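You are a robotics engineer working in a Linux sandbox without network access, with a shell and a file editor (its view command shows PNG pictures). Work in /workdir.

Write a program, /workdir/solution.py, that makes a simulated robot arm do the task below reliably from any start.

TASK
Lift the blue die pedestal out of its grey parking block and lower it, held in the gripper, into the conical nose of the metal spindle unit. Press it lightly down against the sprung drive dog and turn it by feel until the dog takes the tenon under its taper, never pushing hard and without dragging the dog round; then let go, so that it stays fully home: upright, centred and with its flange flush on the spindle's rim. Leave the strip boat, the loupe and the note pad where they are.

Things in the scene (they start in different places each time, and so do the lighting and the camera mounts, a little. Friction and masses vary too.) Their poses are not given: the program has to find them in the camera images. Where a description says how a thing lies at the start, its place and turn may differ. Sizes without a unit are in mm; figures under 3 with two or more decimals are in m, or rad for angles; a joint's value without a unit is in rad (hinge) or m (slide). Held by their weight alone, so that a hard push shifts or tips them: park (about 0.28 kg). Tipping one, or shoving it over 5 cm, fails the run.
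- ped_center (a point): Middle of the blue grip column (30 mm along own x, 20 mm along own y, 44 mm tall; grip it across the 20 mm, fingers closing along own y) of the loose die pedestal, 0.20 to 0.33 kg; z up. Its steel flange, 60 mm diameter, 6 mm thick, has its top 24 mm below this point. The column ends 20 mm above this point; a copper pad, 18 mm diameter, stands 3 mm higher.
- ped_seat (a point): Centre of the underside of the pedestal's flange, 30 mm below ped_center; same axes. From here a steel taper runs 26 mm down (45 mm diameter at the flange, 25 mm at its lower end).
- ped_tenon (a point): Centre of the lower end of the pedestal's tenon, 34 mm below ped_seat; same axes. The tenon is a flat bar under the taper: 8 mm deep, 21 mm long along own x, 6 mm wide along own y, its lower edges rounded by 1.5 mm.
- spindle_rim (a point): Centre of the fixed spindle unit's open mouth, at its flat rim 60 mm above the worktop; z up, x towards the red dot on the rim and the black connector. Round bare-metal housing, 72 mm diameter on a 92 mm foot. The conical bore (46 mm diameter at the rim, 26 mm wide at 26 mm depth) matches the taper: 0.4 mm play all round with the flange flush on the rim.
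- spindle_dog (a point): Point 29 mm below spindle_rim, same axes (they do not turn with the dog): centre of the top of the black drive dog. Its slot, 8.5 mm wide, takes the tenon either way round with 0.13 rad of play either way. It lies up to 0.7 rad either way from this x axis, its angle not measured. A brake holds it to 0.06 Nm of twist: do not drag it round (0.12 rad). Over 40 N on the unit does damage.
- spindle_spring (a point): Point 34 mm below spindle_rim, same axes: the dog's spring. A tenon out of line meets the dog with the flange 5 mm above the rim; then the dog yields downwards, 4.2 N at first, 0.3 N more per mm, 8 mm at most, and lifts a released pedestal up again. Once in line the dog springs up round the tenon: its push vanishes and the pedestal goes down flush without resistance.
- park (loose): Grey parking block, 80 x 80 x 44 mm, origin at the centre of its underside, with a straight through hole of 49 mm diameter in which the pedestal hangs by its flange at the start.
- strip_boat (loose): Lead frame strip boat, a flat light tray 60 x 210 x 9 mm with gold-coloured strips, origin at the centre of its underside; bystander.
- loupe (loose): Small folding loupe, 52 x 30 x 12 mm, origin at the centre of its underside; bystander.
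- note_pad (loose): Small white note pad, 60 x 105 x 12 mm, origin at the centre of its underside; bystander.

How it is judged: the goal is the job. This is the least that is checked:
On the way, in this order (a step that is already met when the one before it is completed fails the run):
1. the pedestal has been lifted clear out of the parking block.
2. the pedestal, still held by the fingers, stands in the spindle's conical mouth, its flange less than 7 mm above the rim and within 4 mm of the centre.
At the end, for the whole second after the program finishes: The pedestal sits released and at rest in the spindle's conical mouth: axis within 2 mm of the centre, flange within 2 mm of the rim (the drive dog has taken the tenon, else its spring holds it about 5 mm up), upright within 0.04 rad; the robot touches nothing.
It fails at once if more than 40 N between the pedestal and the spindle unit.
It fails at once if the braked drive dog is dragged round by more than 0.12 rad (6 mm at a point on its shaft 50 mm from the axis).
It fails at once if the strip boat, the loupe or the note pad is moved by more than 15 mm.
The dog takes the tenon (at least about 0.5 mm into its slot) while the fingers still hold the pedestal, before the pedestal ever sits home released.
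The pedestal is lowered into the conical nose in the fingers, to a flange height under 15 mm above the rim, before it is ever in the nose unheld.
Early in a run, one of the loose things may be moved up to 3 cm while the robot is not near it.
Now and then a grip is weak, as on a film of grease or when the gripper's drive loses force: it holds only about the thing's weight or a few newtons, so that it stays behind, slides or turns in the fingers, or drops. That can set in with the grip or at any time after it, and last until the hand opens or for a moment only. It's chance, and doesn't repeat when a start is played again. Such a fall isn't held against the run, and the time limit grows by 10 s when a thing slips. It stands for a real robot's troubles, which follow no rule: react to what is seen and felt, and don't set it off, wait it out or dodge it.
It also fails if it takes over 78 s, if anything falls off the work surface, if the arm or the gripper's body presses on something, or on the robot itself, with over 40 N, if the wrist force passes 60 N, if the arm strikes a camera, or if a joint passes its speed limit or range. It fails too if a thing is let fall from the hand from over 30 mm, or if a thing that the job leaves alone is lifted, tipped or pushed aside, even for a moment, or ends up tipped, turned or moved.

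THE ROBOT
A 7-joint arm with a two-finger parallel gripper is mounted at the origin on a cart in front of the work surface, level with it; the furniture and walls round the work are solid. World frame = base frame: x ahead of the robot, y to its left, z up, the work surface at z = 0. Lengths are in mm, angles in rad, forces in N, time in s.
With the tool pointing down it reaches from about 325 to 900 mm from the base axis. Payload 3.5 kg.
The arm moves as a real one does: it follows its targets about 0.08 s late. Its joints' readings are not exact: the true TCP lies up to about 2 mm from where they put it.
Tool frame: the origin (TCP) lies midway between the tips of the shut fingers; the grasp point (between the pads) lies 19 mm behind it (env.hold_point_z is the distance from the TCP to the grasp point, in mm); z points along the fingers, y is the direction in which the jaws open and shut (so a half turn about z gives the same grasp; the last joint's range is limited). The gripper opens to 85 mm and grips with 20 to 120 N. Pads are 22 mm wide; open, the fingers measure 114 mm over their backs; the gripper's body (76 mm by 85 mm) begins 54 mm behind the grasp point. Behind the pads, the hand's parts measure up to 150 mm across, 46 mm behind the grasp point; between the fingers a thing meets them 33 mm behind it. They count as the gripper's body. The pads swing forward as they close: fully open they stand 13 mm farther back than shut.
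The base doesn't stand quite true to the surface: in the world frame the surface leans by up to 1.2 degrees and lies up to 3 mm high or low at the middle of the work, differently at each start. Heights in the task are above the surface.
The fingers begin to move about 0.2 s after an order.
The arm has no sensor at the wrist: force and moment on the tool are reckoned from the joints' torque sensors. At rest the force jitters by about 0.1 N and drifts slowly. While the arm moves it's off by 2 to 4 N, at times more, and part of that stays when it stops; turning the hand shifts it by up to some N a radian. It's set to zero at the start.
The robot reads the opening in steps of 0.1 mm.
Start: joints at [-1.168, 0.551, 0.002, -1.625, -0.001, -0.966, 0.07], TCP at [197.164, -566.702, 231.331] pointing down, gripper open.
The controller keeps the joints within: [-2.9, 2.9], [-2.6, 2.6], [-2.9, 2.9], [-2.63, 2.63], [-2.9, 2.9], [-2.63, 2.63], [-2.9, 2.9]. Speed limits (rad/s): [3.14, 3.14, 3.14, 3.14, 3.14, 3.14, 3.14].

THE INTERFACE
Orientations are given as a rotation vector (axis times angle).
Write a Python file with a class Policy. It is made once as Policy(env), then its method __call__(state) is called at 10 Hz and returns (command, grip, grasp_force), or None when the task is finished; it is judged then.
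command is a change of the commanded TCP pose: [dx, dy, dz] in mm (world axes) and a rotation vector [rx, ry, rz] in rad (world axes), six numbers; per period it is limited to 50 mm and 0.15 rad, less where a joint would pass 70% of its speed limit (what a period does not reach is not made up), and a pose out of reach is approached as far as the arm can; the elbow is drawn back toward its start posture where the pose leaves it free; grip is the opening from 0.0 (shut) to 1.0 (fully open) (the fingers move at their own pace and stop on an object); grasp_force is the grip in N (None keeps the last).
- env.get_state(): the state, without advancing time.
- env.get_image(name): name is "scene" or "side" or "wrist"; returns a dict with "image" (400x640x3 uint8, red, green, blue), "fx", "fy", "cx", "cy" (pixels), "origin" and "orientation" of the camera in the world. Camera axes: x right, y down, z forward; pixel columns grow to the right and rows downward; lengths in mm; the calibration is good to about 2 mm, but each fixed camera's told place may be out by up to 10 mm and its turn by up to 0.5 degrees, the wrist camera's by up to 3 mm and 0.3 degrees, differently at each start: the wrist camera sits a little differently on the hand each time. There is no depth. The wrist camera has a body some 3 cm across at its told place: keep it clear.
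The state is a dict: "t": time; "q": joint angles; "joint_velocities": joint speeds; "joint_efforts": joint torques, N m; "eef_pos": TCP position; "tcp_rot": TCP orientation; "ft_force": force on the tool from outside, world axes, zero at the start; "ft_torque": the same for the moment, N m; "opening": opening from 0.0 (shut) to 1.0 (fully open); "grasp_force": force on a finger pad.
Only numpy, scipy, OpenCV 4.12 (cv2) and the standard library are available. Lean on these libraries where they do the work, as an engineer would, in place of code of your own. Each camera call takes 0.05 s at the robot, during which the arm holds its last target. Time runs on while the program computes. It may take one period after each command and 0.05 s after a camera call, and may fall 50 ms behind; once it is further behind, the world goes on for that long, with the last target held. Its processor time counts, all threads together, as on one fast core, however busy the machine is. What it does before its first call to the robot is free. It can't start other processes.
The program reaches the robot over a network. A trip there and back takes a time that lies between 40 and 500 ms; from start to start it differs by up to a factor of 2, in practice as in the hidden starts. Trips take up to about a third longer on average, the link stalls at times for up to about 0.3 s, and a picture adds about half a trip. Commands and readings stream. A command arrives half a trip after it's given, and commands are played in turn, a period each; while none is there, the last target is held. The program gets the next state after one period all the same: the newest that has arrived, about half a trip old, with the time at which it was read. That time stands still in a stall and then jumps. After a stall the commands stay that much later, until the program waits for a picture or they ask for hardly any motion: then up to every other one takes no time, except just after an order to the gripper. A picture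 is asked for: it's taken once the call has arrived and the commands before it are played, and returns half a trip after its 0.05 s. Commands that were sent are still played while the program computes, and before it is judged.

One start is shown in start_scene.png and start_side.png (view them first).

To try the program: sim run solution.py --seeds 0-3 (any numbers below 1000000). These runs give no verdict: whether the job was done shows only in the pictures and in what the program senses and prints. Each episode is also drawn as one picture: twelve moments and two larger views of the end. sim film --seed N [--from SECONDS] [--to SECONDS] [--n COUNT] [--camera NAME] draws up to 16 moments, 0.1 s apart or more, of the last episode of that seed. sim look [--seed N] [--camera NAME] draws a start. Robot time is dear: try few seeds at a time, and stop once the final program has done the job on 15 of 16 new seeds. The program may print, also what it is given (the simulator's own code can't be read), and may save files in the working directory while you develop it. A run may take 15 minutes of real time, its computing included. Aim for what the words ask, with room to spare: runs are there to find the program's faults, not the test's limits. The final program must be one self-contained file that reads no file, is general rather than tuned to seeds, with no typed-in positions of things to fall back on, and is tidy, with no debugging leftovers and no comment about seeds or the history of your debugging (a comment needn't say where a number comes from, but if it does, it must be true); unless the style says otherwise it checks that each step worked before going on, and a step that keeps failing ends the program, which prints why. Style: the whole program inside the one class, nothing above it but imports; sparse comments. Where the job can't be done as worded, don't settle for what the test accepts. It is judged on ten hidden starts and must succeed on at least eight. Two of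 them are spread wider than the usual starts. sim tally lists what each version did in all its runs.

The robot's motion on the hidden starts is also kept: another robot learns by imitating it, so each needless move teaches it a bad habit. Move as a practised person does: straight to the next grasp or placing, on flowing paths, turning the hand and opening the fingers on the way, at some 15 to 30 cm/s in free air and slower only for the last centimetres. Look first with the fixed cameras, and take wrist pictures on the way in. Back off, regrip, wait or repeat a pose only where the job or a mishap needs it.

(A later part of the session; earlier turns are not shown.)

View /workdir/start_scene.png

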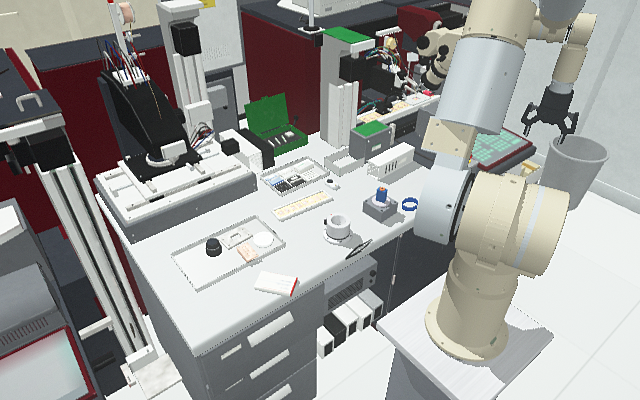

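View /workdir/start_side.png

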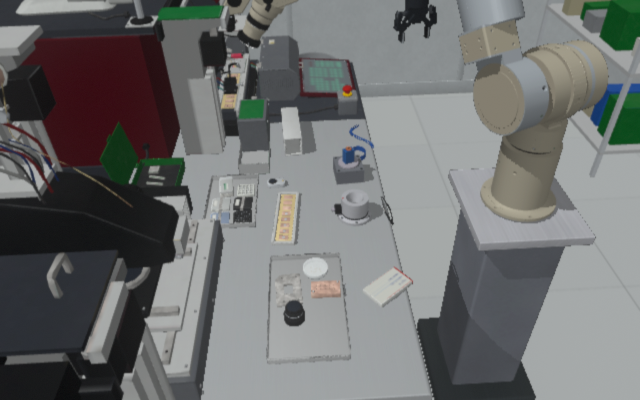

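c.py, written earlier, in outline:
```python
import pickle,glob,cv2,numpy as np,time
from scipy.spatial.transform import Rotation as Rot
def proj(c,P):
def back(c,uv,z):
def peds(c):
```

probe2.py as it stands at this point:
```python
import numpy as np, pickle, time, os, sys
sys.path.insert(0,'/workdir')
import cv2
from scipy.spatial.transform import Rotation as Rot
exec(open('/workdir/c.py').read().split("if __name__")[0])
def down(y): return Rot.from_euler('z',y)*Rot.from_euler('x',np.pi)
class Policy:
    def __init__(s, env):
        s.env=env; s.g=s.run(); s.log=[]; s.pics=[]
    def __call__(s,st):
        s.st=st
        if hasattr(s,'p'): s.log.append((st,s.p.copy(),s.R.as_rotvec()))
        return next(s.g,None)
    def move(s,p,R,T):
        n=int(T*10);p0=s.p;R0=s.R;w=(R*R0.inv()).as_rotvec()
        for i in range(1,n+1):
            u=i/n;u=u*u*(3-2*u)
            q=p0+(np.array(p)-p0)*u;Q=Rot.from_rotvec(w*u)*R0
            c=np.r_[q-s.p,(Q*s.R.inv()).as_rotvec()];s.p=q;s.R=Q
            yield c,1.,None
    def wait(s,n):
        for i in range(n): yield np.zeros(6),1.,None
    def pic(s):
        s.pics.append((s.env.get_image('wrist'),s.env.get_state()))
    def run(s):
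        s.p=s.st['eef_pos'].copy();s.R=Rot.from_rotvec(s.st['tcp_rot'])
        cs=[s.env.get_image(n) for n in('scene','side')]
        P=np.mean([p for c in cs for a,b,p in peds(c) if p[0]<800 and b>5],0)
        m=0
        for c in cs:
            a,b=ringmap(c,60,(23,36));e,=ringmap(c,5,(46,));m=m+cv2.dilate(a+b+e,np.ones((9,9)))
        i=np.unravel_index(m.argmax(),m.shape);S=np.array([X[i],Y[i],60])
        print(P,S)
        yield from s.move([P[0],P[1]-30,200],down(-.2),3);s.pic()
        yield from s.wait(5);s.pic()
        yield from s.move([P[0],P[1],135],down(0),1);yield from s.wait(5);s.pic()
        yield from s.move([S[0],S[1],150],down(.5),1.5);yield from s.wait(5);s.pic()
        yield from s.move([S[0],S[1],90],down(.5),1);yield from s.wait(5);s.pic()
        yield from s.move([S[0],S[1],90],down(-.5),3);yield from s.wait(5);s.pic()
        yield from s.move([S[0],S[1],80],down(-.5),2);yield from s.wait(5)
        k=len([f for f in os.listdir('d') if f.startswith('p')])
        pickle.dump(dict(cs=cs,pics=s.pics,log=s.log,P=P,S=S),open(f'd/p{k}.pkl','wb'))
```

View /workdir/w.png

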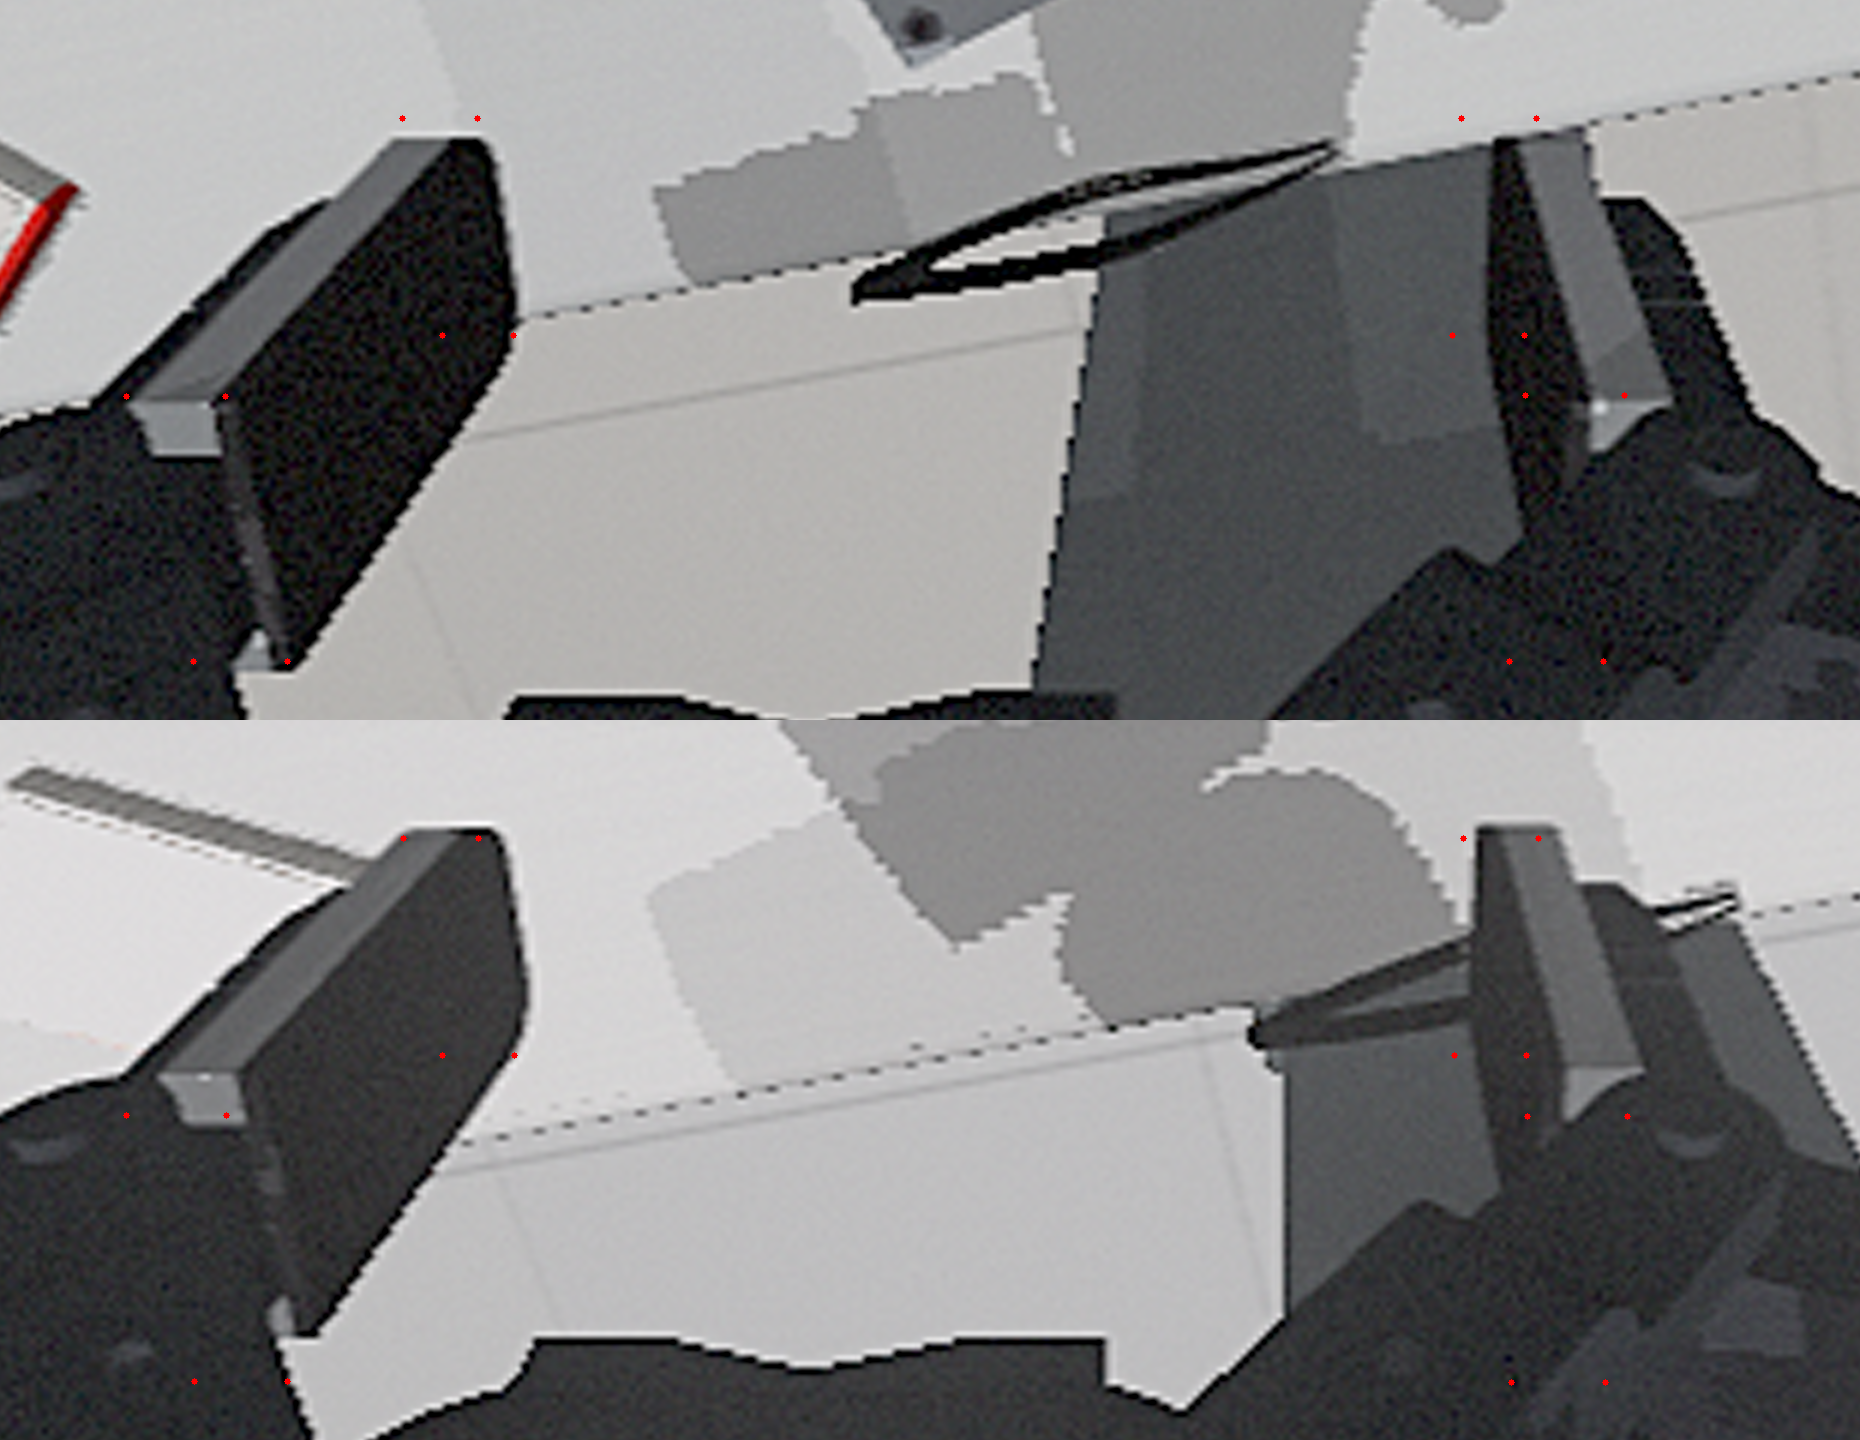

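```bash
cd /workdir; cat > vis.py <<'E'
import cv2
import numpy as np
from scipy.ndimage import map_coordinates
from scipy.optimize import least_squares
from scipy.spatial.transform import Rotation as Rot

class V:
    @staticmethod
    def pose(pos=(0,0,0), rotvec=(0,0,0)):
        T=np.eye(4); T[:3,:3]=cv2.Rodrigues(np.array(rotvec,float))[0]; T[:3,3]=pos; return T
    @staticmethod
    def project(view,T,pts):
        M=np.linalg.solve(view['T'],T)
        q=pts@M[:3,:3].T+M[:3,3]
        return q[...,:2]/q[...,2:]*view['f']+view['c']
    def mkview(self,c):
        im=c['image'].astype(np.float32)
        return dict(T=self.pose(c['origin'],c['orientation']),f=np.array([c['fx'],c['fy']]),c=np.array([c['cx'],c['cy']]),rgb=im,
                    planes=np.stack([cv2.GaussianBlur(p,(0,0),.6) for p in (im.mean(2),im[...,2]-im[...,0])]))
    # rows: point, tangent, plane, polarity
    @staticmethod
    def circle(r,z,plane,sign,n=60):
        a=np.arange(n)*2*np.pi/n;c,s,o=np.cos(a),np.sin(a),np.ones(n)
        return np.c_[r*c,r*s,z*o,-s,c,0*o,plane*o,sign*o]
    @staticmethod
    def line(a,b,plane,sign,n=10):
        a,b=np.array(a,float),np.array(b,float);u=np.linspace(.15,.85,n)[:,None]
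        return np.c_[a+u*(b-a),np.tile([*(b-a)/np.linalg.norm(b-a),plane,sign],(n,1))]
    def edges(self,view,T,m,reach):
        uv=self.project(view,T,m[:,:3]);t=self.project(view,T,m[:,:3]+.1*m[:,3:6])-uv
        t/=np.linalg.norm(t,axis=1,keepdims=True);n=np.c_[t[:,1],-t[:,0]]
        s=np.arange(-reach-1,reach+1.01,.5)
        p=uv[:,None,None]+s[:,None,None]*n[:,None,None]+np.array([-1,0,1])[:,None]*t[:,None,None]
        k=np.broadcast_to(m[:,6,None,None],p.shape[:3])
        prof=map_coordinates(view['planes'],[k,p[...,1],p[...,0]],order=1,mode='nearest').mean(2)
        g=prof[:,2:]-prof[:,:-2]
        g=np.where(m[:,7:]==0,abs(g),g*m[:,7:])
        mid=g[:,1:-1];floor=np.where(m[:,6:7]==0,1.5,6)
        peak=(mid>=g[:,:-2])&(mid>g[:,2:])&(mid>floor)
        score=peak*np.minimum(mid,8*floor)*np.exp(-.7*(s[2:-2]/reach)**2)
        j=score.argmax(1);i=np.arange(len(m));a,b,c=g[i,j],g[i,j+1],g[i,j+2]
        d=s[j+2]+.25*(a-c)/np.minimum(a-2*b+c,-1e-6)
        h,w=view['rgb'].shape[:2]
        ok=peak.any(1)&(uv>3).all(1)&(uv<[w-4,h-4]).all(1)
        return m[ok],(uv+d[:,None]*n)[ok],n[ok]
    def fit(self,views,model,T0,sigma,reaches=(4,2.5,1.5)):
        x=np.zeros(6);sigma=np.array(sigma,float)
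        at=lambda x:T0@self.pose(*np.split(x*sigma,2))
        for reach in reaches:
            ms=[model(v,at(x)) for v in views]
            obs=[self.edges(v,at(x),m,reach) for v,m in zip(views,ms)]
            def err(x):
                T=at(x)
                return np.concatenate([((self.project(v,T,m[:,:3])-uv)*n).sum(1) for v,(m,uv,n) in zip(views,obs)])
            k=reach/4
            def res(x):
                e=err(x)/k
                return np.r_[np.sign(e)*np.sqrt(np.log1p(e*e))*k/.4,x]
            x=least_squares(res,x,method='lm',xtol=1e-3,ftol=1e-3).x
        self.obs=obs;self.e=err(x)
        return at(x),(abs(self.e)<.7).sum()/max(1,sum(map(len,ms)))
    def pedestal(self,view,T):
        eye=np.linalg.solve(T,view['T'])[:3,3]
        half=np.array([14.7,9.7]);corners=half*np.array([[1,-1],[1,1],[-1,1],[-1,-1]])
        seen=[eye[0]>15,eye[1]>10,eye[0]<-15,eye[1]<-10]
        col=[]
        for i in range(4):
            a,b=corners[i],corners[(i+1)%4]
            z=6 if seen[i] else 49.7
            col.append(self.line([*a,z],[*b,z],1,-1))
            if seen[i]!=seen[i-1]:
                col.append(self.line([*a,50 if seen[i] else 6],[*a,6 if seen[i] else 50],1,-1))
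        fl=self.circle(30,6,0,0,72)
        box=self.project(view,T,np.array([[*c*1.15,z] for c in corners for z in (6,54)]))
        fl=fl[self.outside(box,self.project(view,T,fl[:,:3]))]
        return np.vstack(col+[fl,self.circle(9,53,1,1,30)])
    @staticmethod
    def outside(shape,uv):
        hull=cv2.convexHull(shape.astype(np.float32))
        return np.array([cv2.pointPolygonTest(hull,p,False)<0 for p in uv.tolist()])
    def spindle(self,view,T):
        return np.vstack([self.circle(23,0,0,0),self.circle(36,0,0,0,90)])
E
cat > t.py <<'E'
import pickle,glob,time
from vis import *
import c as C
np.set_printoptions(precision=2,suppress=True,linewidth=200)
v=V()
def draw(view,obs,e,size=130,z=4):
    m,uv,n=obs;c=np.rint(uv.mean(0))
    im=cv2.getRectSubPix(view['rgb'].astype(np.uint8),(size+1,size+1),tuple(c))
    im=cv2.resize((255*(im/255.)**.7).astype(np.uint8)[...,::-1],None,fx=z,fy=z,interpolation=cv2.INTER_NEAREST)
    for p,r in zip(uv,e):
        cv2.circle(im,tuple(((p-c+size/2+.5)*z).astype(int)),2,(0,255,0) if abs(r)<.7 else (0,0,255),-1)
    return im
def findped(view,c):
    P=[p for a,b,p in C.peds(c) if b>30 and a>.3]
    blue=view['planes'][1]>.25*view['planes'][0]+4
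    best=[]
    g=np.array([[x,y,z] for x in(-13,0,13) for y in(-8,8) for z in(8,20,35,48)])
    for a in np.arange(-1.57,1.57,.1):
        T=v.pose(P[0]-[0,0,53],[0,0,a]);uv=v.project(view,T,g)
        u=np.rint(uv).astype(int);best.append((map_coordinates(blue*1.,uv.T[::-1],order=1).mean(),a))
    b=np.array(best);w=np.exp((b[:,0]-b[:,0].max())*30)
    return v.pose(P[0]-[0,0,53],[0,0,np.angle((w*np.exp(2j*b[:,1])).sum())/2])
if __name__=='__main__':
  rows=[]
  for f in sorted(glob.glob('d/p*.pkl')):
    d=pickle.load(open(f,'rb'));r=[];print(f)
    for i in (1,2):
        c=d['pics'][i][0];view=v.mkview(c);T0=findped(view,c);t=time.time()
        T,q=v.fit([view],v.pedestal,T0,[5,5,4,.012,.012,.3],(5,3,2,1.5))
        print('ped',T0[:3,3],Rot.from_matrix(T0[:3,:3]).as_rotvec(),T[:3,3],Rot.from_matrix(T[:3,:3]).as_rotvec()*100,q,time.time()-t)
    r.append(draw(view,v.obs[0],v.e,110))
    for i in (1,2,3,4,5):
        c=d['pics'][i][0];view=v.mkview(c)
        a,b=C.ringmap(c,60,(23,36));m=np.where(np.hypot(C.X-d['S'][0],C.Y-d['S'][1])<40,a+b,0);k=np.unravel_index(m.argmax(),m.shape)
        T,q=v.fit([view],v.spindle,v.pose([C.X[k],C.Y[k],60]),[5,5,4,.012,.012,.3],(5,3,2,1.5))
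        im=view['rgb'];red=(im[...,0]-np.maximum(im[...,1],im[...,2])*1.5).clip(0)
        u=v.project(view,T,np.zeros(3));yy,xx=np.mgrid[:400,:640];red*=np.hypot(xx-u[0],yy-u[1])<60
        D=C.back(c,[(red*xx).sum()/red.sum(),(red*yy).sum()/red.sum()],T[2,3])-T[:3,3]
        print('sp',i,C.X[k],C.Y[k],m[k].round(2),T[:3,3],Rot.from_matrix(T[:3,:3]).as_rotvec()*100,round(q,2),'dot',np.hypot(*D[:2]).round(2),np.arctan2(D[1],D[0]).round(3))
        if i in(1,3,5): r.append(draw(view,v.obs[0],v.e,110))
    rows.append(np.hstack(r))
  cv2.imwrite('w.png',np.vstack(rows))
E
python3 t.py
```

View /workdir/w.png

```text
d/p0.pkl
ped [ 532. -157.   44.] [0.   0.   0.41] [ 531.71 -155.64   42.73] [ 0.28  3.7  25.88] 0.4444444444444444 0.013929367065429688
ped [ 532. -157.   44.] [0.   0.   0.13] [ 531.64 -155.82   41.54] [-0.75  0.86 39.99] 0.37857142857142856 0.015424489974975586
sp 1 550.0 28.0 1.27 [549.58  26.67  61.71] [ 0.48 -1.86  0.07] 0.75 dot 32.34 -0.126
sp 2 550.0 28.0 1.24 [549.79  26.52  61.16] [ 0.2  -1.73  2.41] 0.76 dot 32.04 -0.115
sp 3 550.0 28.0 1.03 [549.22  28.47  59.72] [ 1.28 -0.11 -6.27] 0.77 dot 32.2 -0.141
sp 4 550.0 28.0 1.03 [549.35  28.03  59.56] [ 1.85 -0.87 -3.45] 0.69 dot 32.22 -0.139
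sp 5 550.0 26.0 0.99 [549.26  26.63  59.84] [ 0.97 -2.14  5.72] 0.67 dot 32.2 -0.137
d/p1.pkl
ped [478.  13.  44.] [0.  0.  0.5] [476.79  13.39  43.82] [ 1.44 -0.84 57.76] 0.3958333333333333 0.015999555587768555
ped [477.  12.  44.] [0.   0.   0.12] [477.47  11.91  45.85] [ 1.24 -2.13 54.33] 0.41134751773049644 0.014392375946044922
sp 1 504.0 -210.0 1.75 [ 503.63 -209.24   62.26] [ 0.2   1.39 -0.05] 0.98 dot 32.73 0.286
sp 2 504.0 -212.0 1.68 [ 503.9  -210.     62.58] [ 0.29  1.54 -0.93] 0.99 dot 32.76 0.278
sp 3 502.0 -208.0 1.63 [ 504.95 -208.15   64.34] [0.76 0.89 0.06] 0.98 dot 32.4 0.278
sp 4 502.0 -208.0 1.62 [ 504.81 -208.55   64.01] [0.25 1.55 2.73] 0.92 dot 32.61 0.277
sp 5 502.0 -208.0 1.48 [ 504.07 -209.69   64.7 ] [ 0.84  0.47 -0.24] 0.92 dot 32.41 0.271
d/p2.pkl
ped [630.  41.  44.] [ 0.    0.   -0.31] [628.5   43.63  38.36] [  3.04   1.26 -42.59] 0.4276315789473684 0.016678810119628906
ped [631.  42.  44.] [ 0.   0.  -0.2] [634.96  42.26  58.52] [  2.74  -0.85 -16.14] 0.2 0.02491474151611328
sp 1 632.0 -96.0 1.68 [632.8  -95.71  59.79] [ 0.81 -0.16  1.88] 0.97 dot 31.91 0.143
sp 2 634.0 -94.0 1.64 [633.44 -94.38  59.7 ] [ 1.63 -0.15 15.19] 0.95 dot 31.79 0.139
sp 3 634.0 -94.0 1.43 [633.93 -94.36  59.48] [ 1.25 -0.21 13.86] 0.93 dot 31.82 0.14
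sp 4 636.0 -94.0 1.51 [634.74 -94.56  60.16] [1.22 0.4  5.52] 0.89 dot 31.45 0.143
sp 5 634.0 -100.0 1.47 [632.95 -99.5   59.7 ] [  0.74  -0.34 -15.75] 0.9 dot 31.67 0.144
d/p3.pkl
ped [515. 103.  44.] [ 0.    0.   -0.24] [514.68 102.76  42.56] [  1.82   4.02 -33.17] 0.32666666666666666 0.01761007308959961
ped [515. 102.  44.] [ 0.    0.   -0.19] [513.28 102.98  40.77] [  2.23   0.41 -39.06] 0.46357615894039733 0.014371633529663086
sp 1 520.0 -200.0 1.67 [ 518.79 -199.09   60.02] [-0.17  1.1  -0.07] 0.97 dot 32.57 -0.245
sp 2 520.0 -200.0 0.51 [ 518.62 -199.5    59.76] [0.83 1.88 4.87] 0.36 dot nan nan
sp 3 518.0 -198.0 1.62 [ 519.14 -197.64   62.  ] [0.1  0.37 0.17] 0.97 dot 32.54 -0.245
sp 4 518.0 -198.0 1.53 [ 519.12 -198.05   61.79] [ 0.22  1.03 -0.08] 0.91 dot 32.54 -0.247
sp 5 520.0 -198.0 1.52 [ 518.94 -199.53   61.86] [-0.16  0.77 -3.16] 0.95 dot 32.61 -0.249
/workdir/t.py:38: RuntimeWarning: invalid value encountered in scalar divide
  D=C.back(c,[(red*xx).sum()/red.sum(),(red*yy).sum()/red.sum()],T[2,3])-T[:3,3]
```

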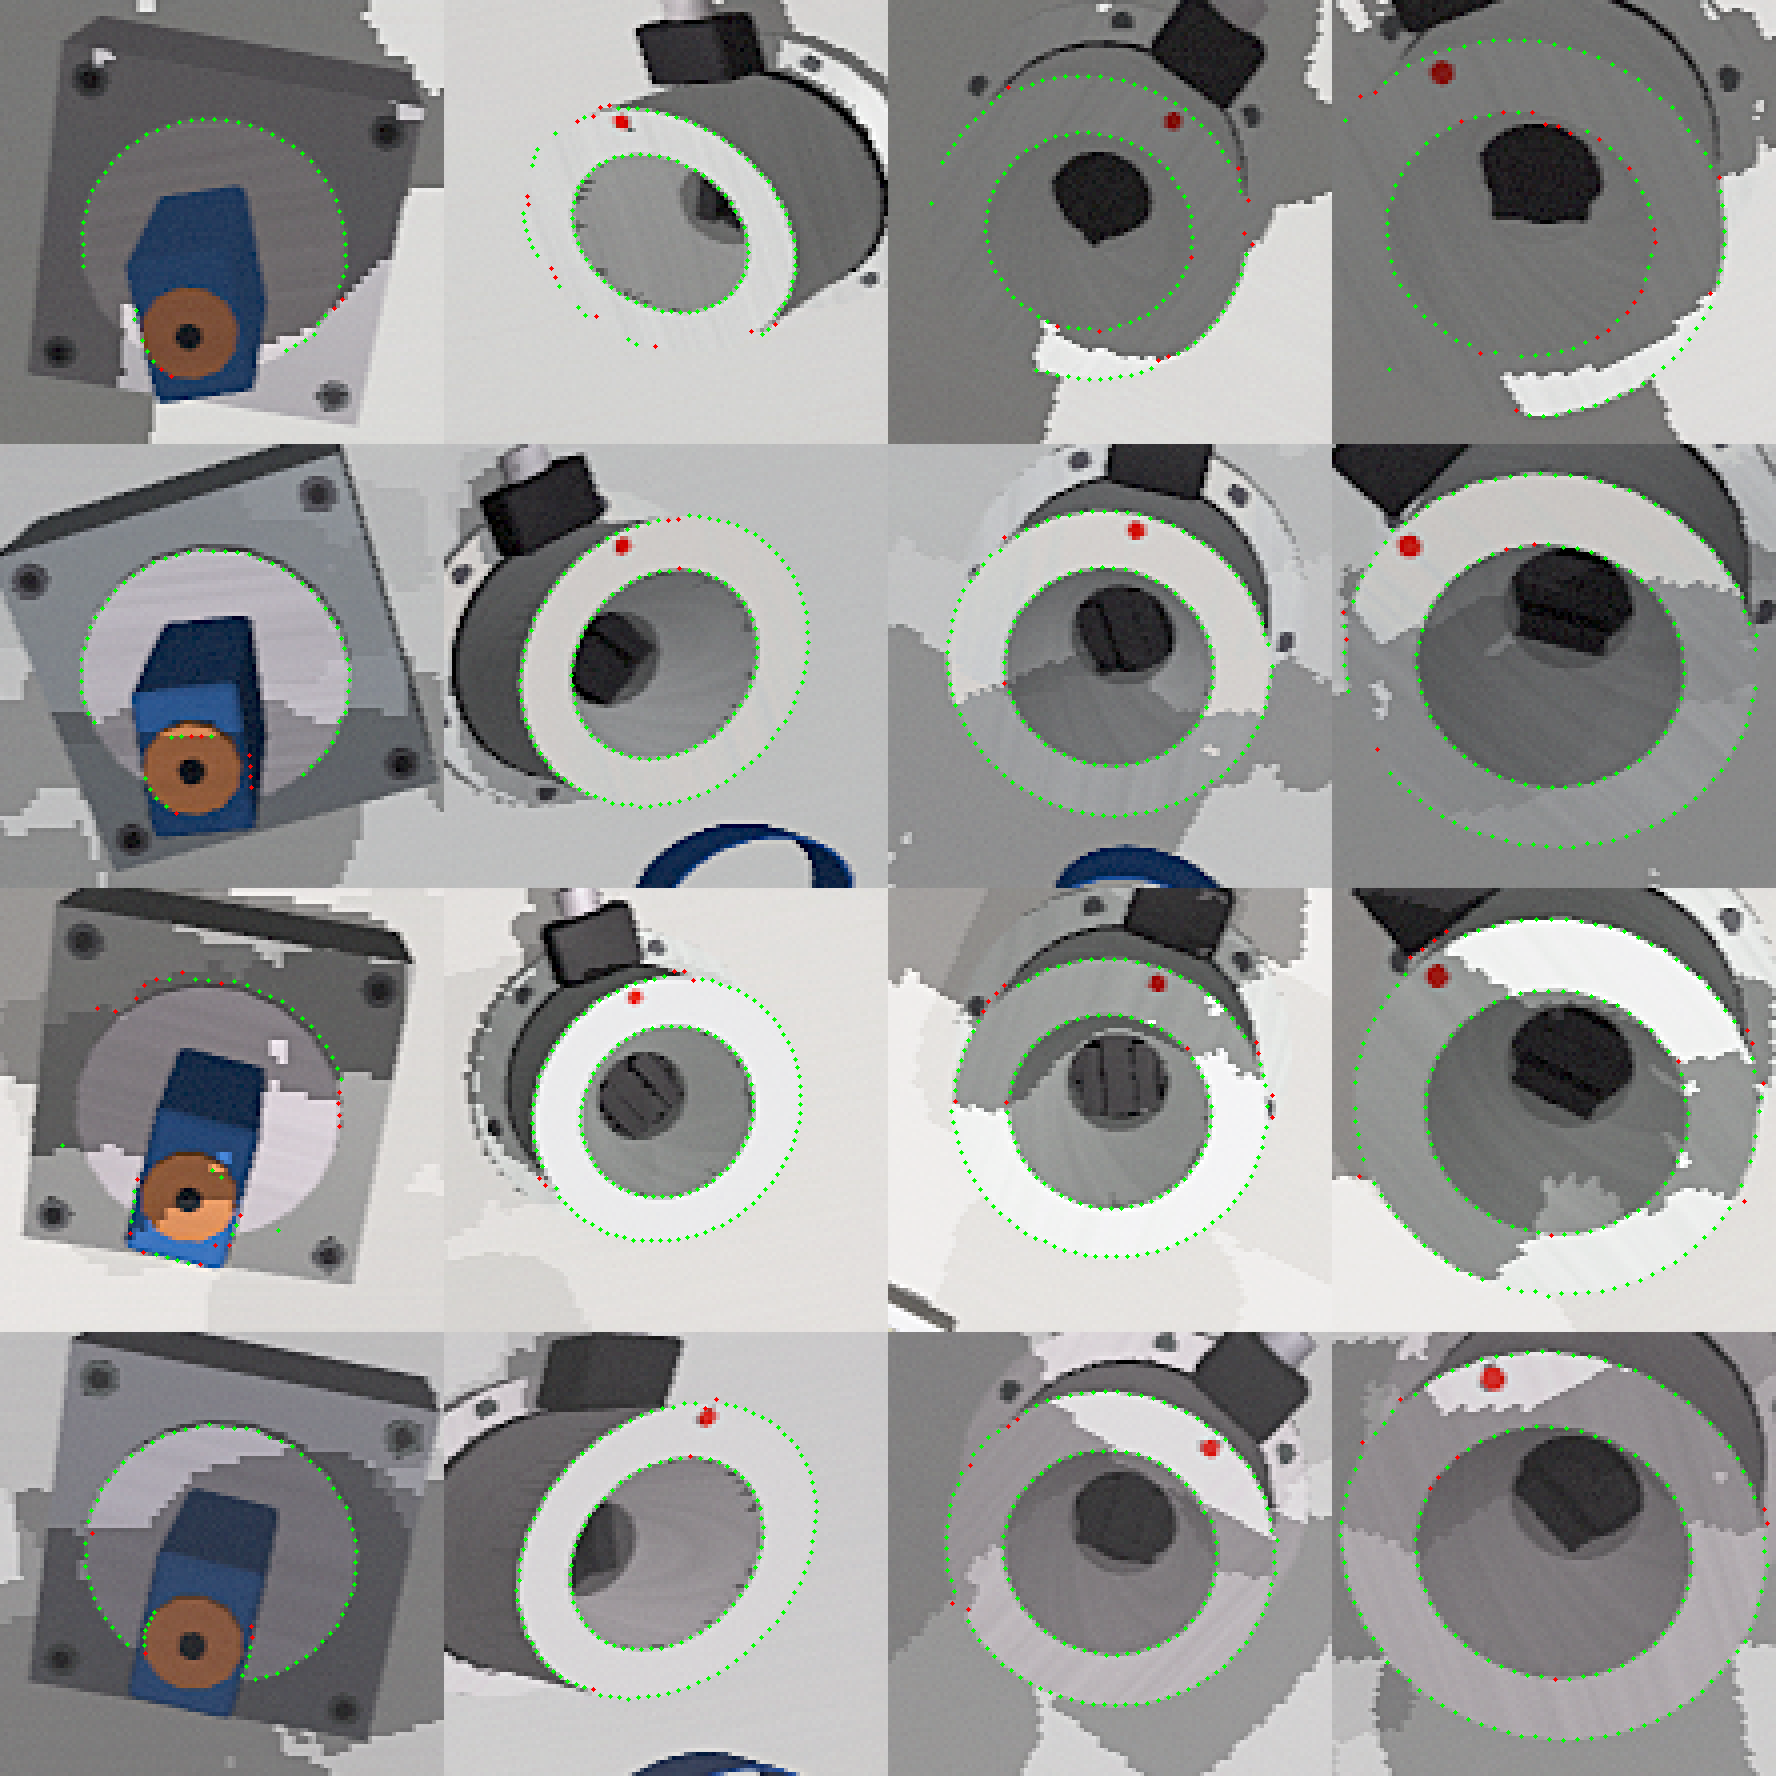

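```bash
cd /workdir; sed -i 's/n=np.c_\[t\[:,1\],-t\[:,0\]\]/n=np.c_[-t[:,1],t[:,0]]/' vis.py
cat >> vis.py <<'E'
    def pads(self,view,T):
        L=[]
        for s in(1,-1):
            L+=[self.line([11,49*s,-13],[11,42.5*s,-13],0,s,6),
                self.line([-9,42.5*s,-13],[9,42.5*s,-13],0,-s*-1*-1,12),
                self.line([-11,42.5*s,-15],[-11,42.5*s,-50 if s<0 else -35],0,s,14),
                self.line([11,43.5*s,-15],[11,43.5*s,-50],0,-s,14),
                self.line([11,49*s,-28],[11,49*s,-50],0,s,10),
                self.line([11,49*s,-50.5],[11,43.5*s,-50.5],0,0,5)]
        m=np.vstack(L);m[:,7]=0
        return m
E
cat > t2.py <<'E'
from t import *
rows=[]
for f in sorted(glob.glob('d/p*.pkl')):
    d=pickle.load(open(f,'rb'))
    for i in range(1,6):
        c,s=d['pics'][i];view=v.mkview(c);T0=v.pose(s['eef_pos'],s['tcp_rot'])
        T,q=v.fit([view],v.pads,T0,[2,2,2,.003,.003,.003],(8,5,3,1.5))
        D=np.linalg.solve(T0,T);print(D[:3,3],Rot.from_matrix(D[:3,:3]).as_rotvec()*100,q)
        if i==1:
            m,uv,n=v.obs[0]
            im=cv2.resize((255*(c['image']/255.)**.6).astype(np.uint8)[...,::-1],None,fx=6,fy=6,interpolation=cv2.INTER_CUBIC)
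            for p in uv: cv2.circle(im,tuple(((p+.5)*6).astype(int)),2,(0,255,0),-1)
            for p in v.project(view,T,v.pads(0,0)[:,:3]): cv2.circle(im,tuple(((p+.5)*6).astype(int)),2,(0,0,255),-1)
            rows.append(np.hstack([im[240*6:345*6,120*6:210*6],im[240*6:345*6,340*6:400*6]]))
cv2.imwrite('w2.png',np.vstack([np.hstack(rows[:2]),np.hstack(rows[2:])]))
E
python3 t.py | grep ped; python3 t2.py
```

View /workdir/w2.png

```text
ped [ 532. -157.   44.] [0.   0.   0.41] [ 530.68 -154.47   38.09] [ 1.   -2.23 13.24] 0.9523809523809523 0.012115955352783203
ped [ 532. -157.   44.] [0.   0.   0.13] [ 530.73 -155.48   39.46] [ 0.83 -1.81 11.7 ] 0.9391891891891891 0.010774612426757812
ped [478.  13.  44.] [0.  0.  0.5] [476.56  13.63  43.08] [1.01 1.1  8.62] 0.8783783783783784 0.012440204620361328
ped [477.  12.  44.] [0.   0.   0.12] [476.98  12.03  45.02] [0.71 1.28 7.58] 0.9395973154362416 0.010687828063964844
ped [630.  41.  44.] [ 0.    0.   -0.31] [627.87  44.27  35.7 ] [  2.02   0.28 -29.64] 0.9466666666666667 0.010625600814819336
ped [631.  42.  44.] [ 0.   0.  -0.2] [628.28  43.43  37.62] [  1.69   0.18 -26.07] 0.9668874172185431 0.010065078735351562
ped [515. 103.  44.] [ 0.    0.   -0.24] [512.96 104.18  39.47] [  0.08   1.21 -27.15] 0.959731543624161 0.009601831436157227
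ped [515. 102.  44.] [ 0.    0.   -0.19] [513.33 102.94  41.09] [ -0.17   1.36 -25.17] 0.9668874172185431 0.009968280792236328
[ 2.11  0.91 -1.86] [ 0.02 -0.34  0.33] 0.7868852459016393
[ 2.27  0.95 -1.77] [ 0.08 -0.19  0.39] 0.7786885245901639
[ 1.95  0.98 -1.76] [ 0.11 -0.37  0.35] 0.7704918032786885
[ 2.23  0.92 -1.79] [ 0.08 -0.19  0.38] 0.7704918032786885
[ 2.1   0.84 -1.65] [ 0.13 -0.23  0.38] 0.7950819672131147
[ 2.    1.62 -2.45] [ 0.13 -0.11  0.01] 0.8032786885245902
[ 1.95  1.73 -2.71] [ 0.02 -0.09  0.43] 0.8114754098360656
[ 2.01  1.54 -2.42] [ 0.17 -0.06  0.08] 0.8032786885245902
[ 1.94  1.71 -2.52] [ 0.13 -0.33  0.05] 0.7868852459016393
[ 2.04  1.67 -2.51] [ 0.12 -0.25  0.01] 0.9180327868852459
[3.9  1.59 0.83] [-0.17 -0.13  0.61] 0.7950819672131147
[3.75 1.66 0.73] [-0.18 -0.28  0.62] 0.7950819672131147
[3.92 1.5  0.87] [-0.1  -0.11  0.64] 0.8032786885245902
[3.86 1.5  0.72] [-0.14 -0.28  0.57] 0.8114754098360656
[4.02 1.39 1.3 ] [-0.07  0.08  0.25] 0.7622950819672131
[2.16 0.81 1.96] [ 0.1  -0.23  0.27] 0.7377049180327869
[2.46 0.73 1.9 ] [ 0.09 -0.15  0.05] 0.7786885245901639
[2.26 0.66 2.03] [ 0.09 -0.12  0.18] 0.7131147540983607
[2.29 0.92 1.92] [ 0.06 -0.21  0.24] 0.7295081967213115
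[2.31 0.73 2.15] [ 0.15 -0.09 -0.03] 0.8032786885245902
/workdir/t.py:38: RuntimeWarning: invalid value encountered in scalar divide
  D=C.back(c,[(red*xx).sum()/red.sum(),(red*yy).sum()/red.sum()],T[2,3])-T[:3,3]
```

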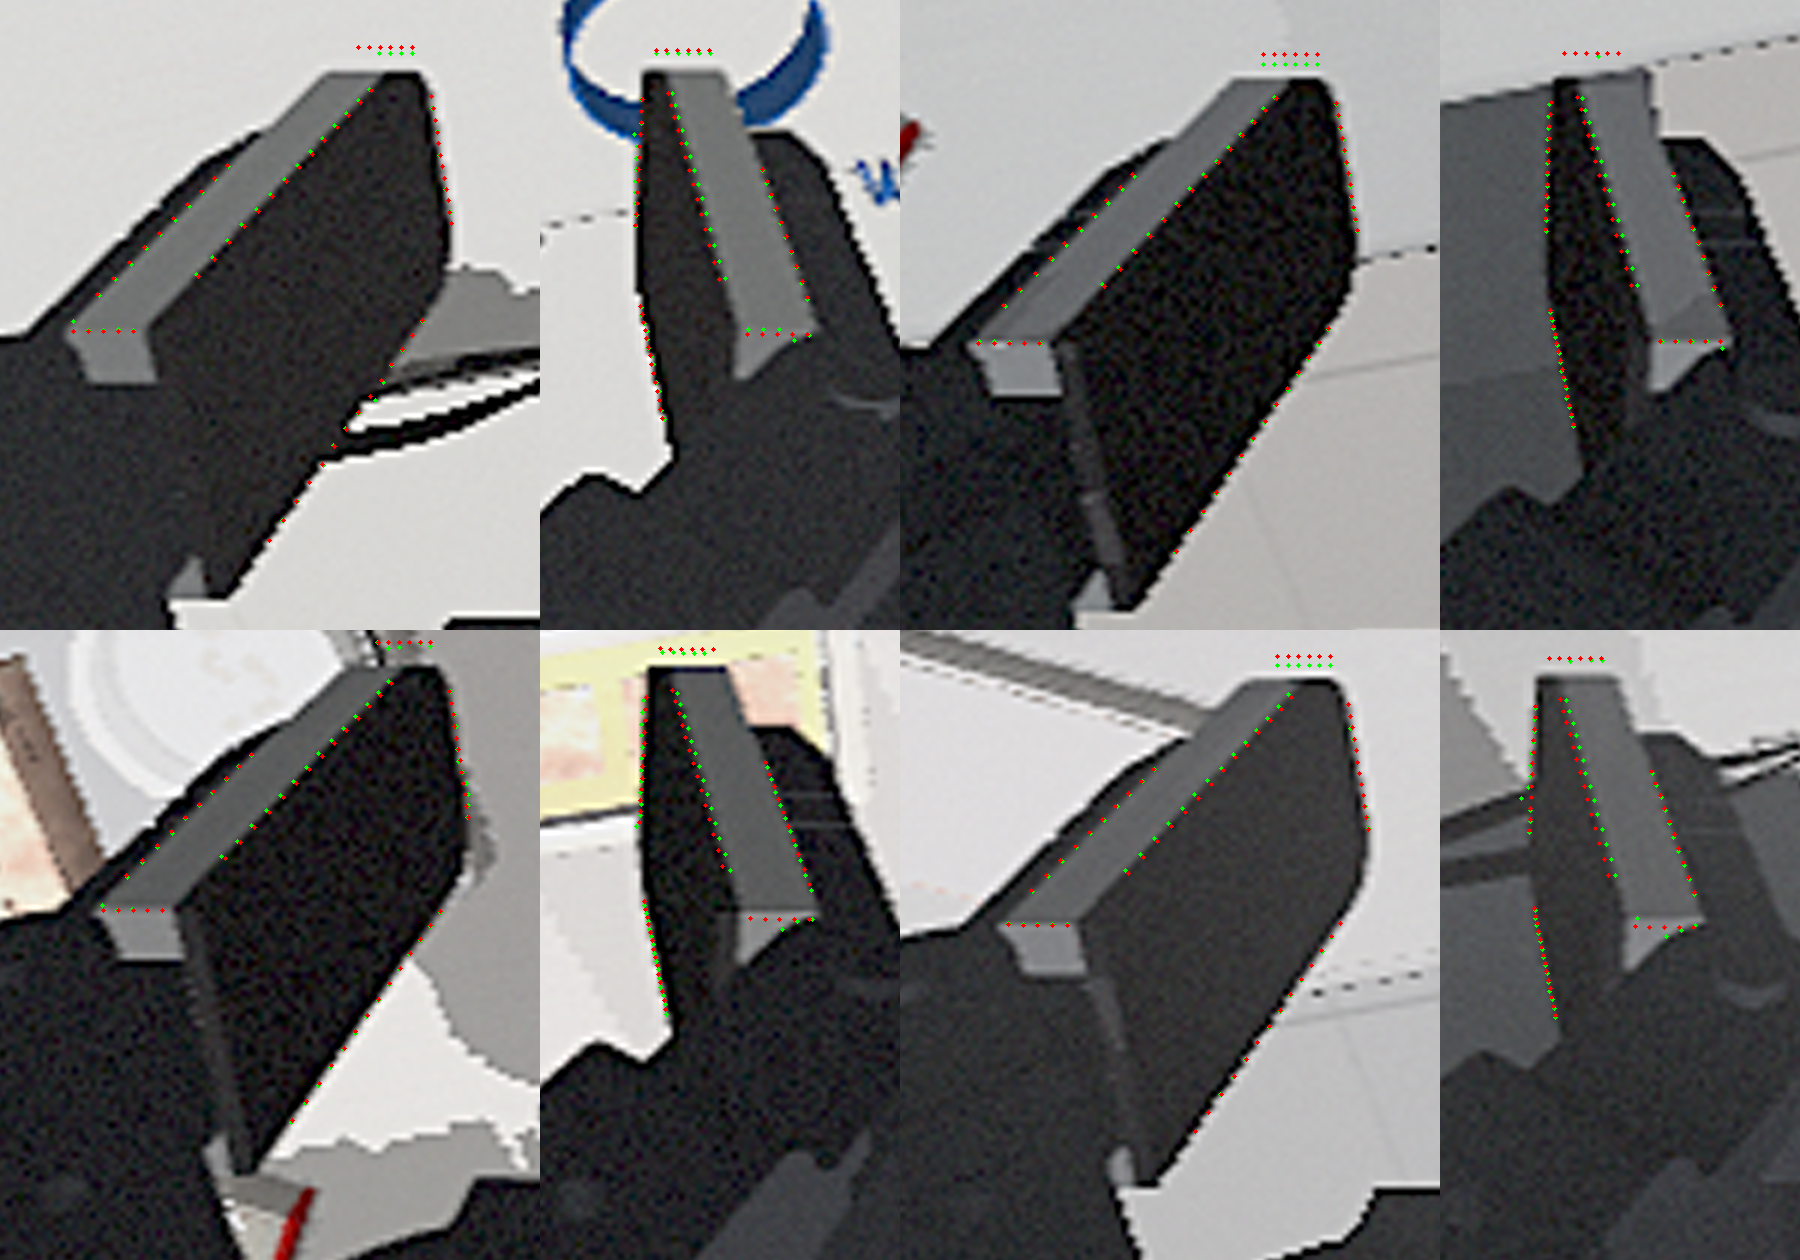

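```bash
cd /workdir; cat > probe3.py <<'E'
import numpy as np, pickle, time, os, sys
import cv2
from scipy.spatial.transform import Rotation as Rot
exec(open('/workdir/c.py').read().split("if __name__")[0])
exec(open('/workdir/vis.py').read())
v=V()
class C: peds=peds
exec("def findped"+open('/workdir/t.py').read().split("def findped")[1].split("if __name__")[0])
def down(y): return Rot.from_euler('z',y)*Rot.from_euler('x',np.pi)
class Policy:
    def __init__(s, env):
        s.env=env; s.g=s.run(); s.log=[]; s.pics=[]; s.gr=1.; s.tag=''
    def __call__(s,st):
        s.st=st
        if hasattr(s,'p'): s.log.append((st,s.p.copy(),s.R.as_rotvec(),s.tag))
        r=next(s.g,None)
        if r is None:
            pickle.dump(dict(pics=s.pics,log=s.log,P=s.P,S=s.S),open(f'd/q{int(s.P[0,3])}.pkl','wb'))
        return r
    def step(s,q,Q):
        c=np.r_[q-s.p,(Q*s.R.inv()).as_rotvec()];s.p=np.array(q,float);s.R=Q
        return c,s.gr,60.
    def move(s,p,R,T):
        n=int(T*10);p0=s.p;R0=s.R;w=(R*R0.inv()).as_rotvec()
        for i in range(1,n+1):
            u=i/n;u=u*u*(3-2*u)
            yield s.step(p0+(np.array(p)-p0)*u,Rot.from_rotvec(w*u)*R0)
    def wait(s,n):
        for i in range(n): yield np.zeros(6),s.gr,60.
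    def pic(s):
        yield from s.wait(3)
        s.pics.append((s.env.get_image('wrist'),s.env.get_state()))
    def push(s,d,n,lim):
        yield from s.wait(4)
        f0=s.st['ft_force'];d=np.array(d,float);p0=s.p
        for i in range(n):
            if (s.st['ft_force']-f0)@d/np.linalg.norm(d)<-lim or np.linalg.norm(s.st['ft_force']-f0)>14: break
            yield s.step(s.p+d,s.R)
    def run(s):
        s.p=np.array([197.164, -566.702, 231.331]);s.R=down(-1.236)
        cs=[s.env.get_image(n) for n in('scene','side')]
        yield from s.pic()
        P=np.mean([p for c in cs for a,b,p in peds(c) if p[0]<800 and b>5],0)
        m=0
        for c in cs:
            a,b=ringmap(c,60,(23,36));e,=ringmap(c,5,(46,));m=m+cv2.dilate(a+b+e,np.ones((9,9)))
        i=np.unravel_index(m.argmax(),m.shape);S=np.array([X[i],Y[i],60])
        M=(P+S)/2
        yield from s.move([M[0],M[1],200],down(0),2.5);yield from s.pic()
        for B,z,y,T in ((S,130,0,1),(S,130,1.3,1.5),(S,130,-1.3,3),(S,85,-1.3,.6),(S,85,1.3,3),(S,130,0,1.5),(P,135,0,1.2),(P,135,1.3,1.5),(P,135,-1.3,3),(P,135,0,1.5)):
            yield from s.move([B[0],B[1],z],down(y),T);yield from s.pic()
        def sp(c):
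            a,b=ringmap(c,60,(23,36));m=np.where(np.hypot(X-S[0],Y-S[1])<40,a+b,0);k=np.unravel_index(m.argmax(),m.shape)
            return v.fit([v.mkview(c)],v.spindle,v.pose([X[k],Y[k],60]),[5,5,4,.012,.012,.3],(5,3,2,1.5))[0]
        def pe(c):
            w=v.mkview(c);return v.fit([w],v.pedestal,findped(w,c),[5,5,4,.012,.012,.3],(5,3,2,1.5))[0]
        s.S=sp(s.pics[3][0]);s.S[:3,3]=(s.S[:3,3]+sp(s.pics[4][0])[:3,3])/2
        s.P=pe(s.pics[-1][0]);s.P[:3,3]=(pe(s.pics[-2][0])[:3,3]+pe(s.pics[-3][0])[:3,3])/2
        yaw=np.arctan2(s.P[1,0],s.P[0,0]);p=s.P[:3,3];q=s.S[:3,3];print(p,q,yaw)
        s.tag='grasp';s.gr=.55
        yield from s.move(p+[0,0,16],down(yaw),1.2);yield from s.pic()
        s.gr=0;yield from s.wait(10);yield from s.pic()
        s.tag='lift'
        yield from s.move(p+[0,0,16+75],down(yaw),1.);yield from s.pic()
        yield from s.move(q+[0,0,16+60],down(-1.1),1.6);yield from s.pic()
        yield from s.move(q+[0,0,16+12],down(-1.1),1.);yield from s.pic()
        s.tag='down';yield from s.push([0,0,-.3],45,3.5);yield from s.pic()
        p0=s.p
        for d in ([1,0,0],[-1,0,0],[0,1,0],[0,-1,0]):
            s.tag=str(d);yield from s.push(np.array(d)*.2,30,5);yield from s.wait(4)
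            s.tag='back';yield from s.move(p0,s.R,.5)
        s.tag='sweep';yield from s.wait(5);f=[s.st['ft_force'][2]]*3;f0=f[0]
        for i in range(110):
            yield s.step(s.p,Rot.from_rotvec([0,0,.02])*s.R);f.append(s.st['ft_force'][2])
            if np.mean(f[-2:])<f0-3.2: break
        s.tag='stop';yield from s.wait(4);yield from s.pic()
        s.tag='seat';yield from s.push([0,0,-.2],35,7);yield from s.pic()
        s.tag='open';s.gr=.55;yield from s.wait(8);yield from s.pic()
        yield from s.move(s.p+[0,0,60],s.R,.8);yield from s.pic()
E
sim run probe3.py --seeds 3-5; ls d
```

```text
seed 3: ran (65.69 s, 0.3 s of it while the program computed)
  peaks (forces smoothed over 0.04 s; joint_speed as a share of its limit): {'wrist_N': 12.3, 'joint_speed': 0.39}
  printed:
    [ 530.2679594  -155.37894664   39.45201081] [548.30970343  27.93488781  59.47944579] 0.12352126354936048
seed 4: ran (73.98 s, 0.29 s of it while the program computed)
  peaks (forces smoothed over 0.04 s; joint_speed as a share of its limit): {'wrist_N': 15.07, 'joint_speed': 0.35}
  printed:
    [513.51628943 103.02293595  41.42819777] [ 518.14945829 -198.30864666   62.1718345 ] -0.2500439633407891
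seed 5: ran (77.29 s, 0.32 s of it while the program computed)
  peaks (forces smoothed over 0.04 s; joint_speed as a share of its limit): {'wrist_N': 8.23, 'joint_speed': 0.35}
  printed:
    [626.88690656  44.15683389  37.3868362 ] [630.5296599  -94.83163501  58.01069363] -0.2572303584855692
seed 3 drawn, picture: /workdir/pics/film_15_3.png
seed 4 drawn, picture: /workdir/pics/film_15_4.png
seed 5 drawn, picture: /workdir/pics/film_15_5.png
3 run
p0.pkl
p1.pkl
p2.pkl
p3.pkl
q513.pkl
q530.pkl
q626.pkl
s0_300.pkl
s1_478.pkl
s2_728.pkl
s3_440.pkl
s4_440.pkl
s5_775.pkl
s6_571.pkl
s7_33.pkl
```

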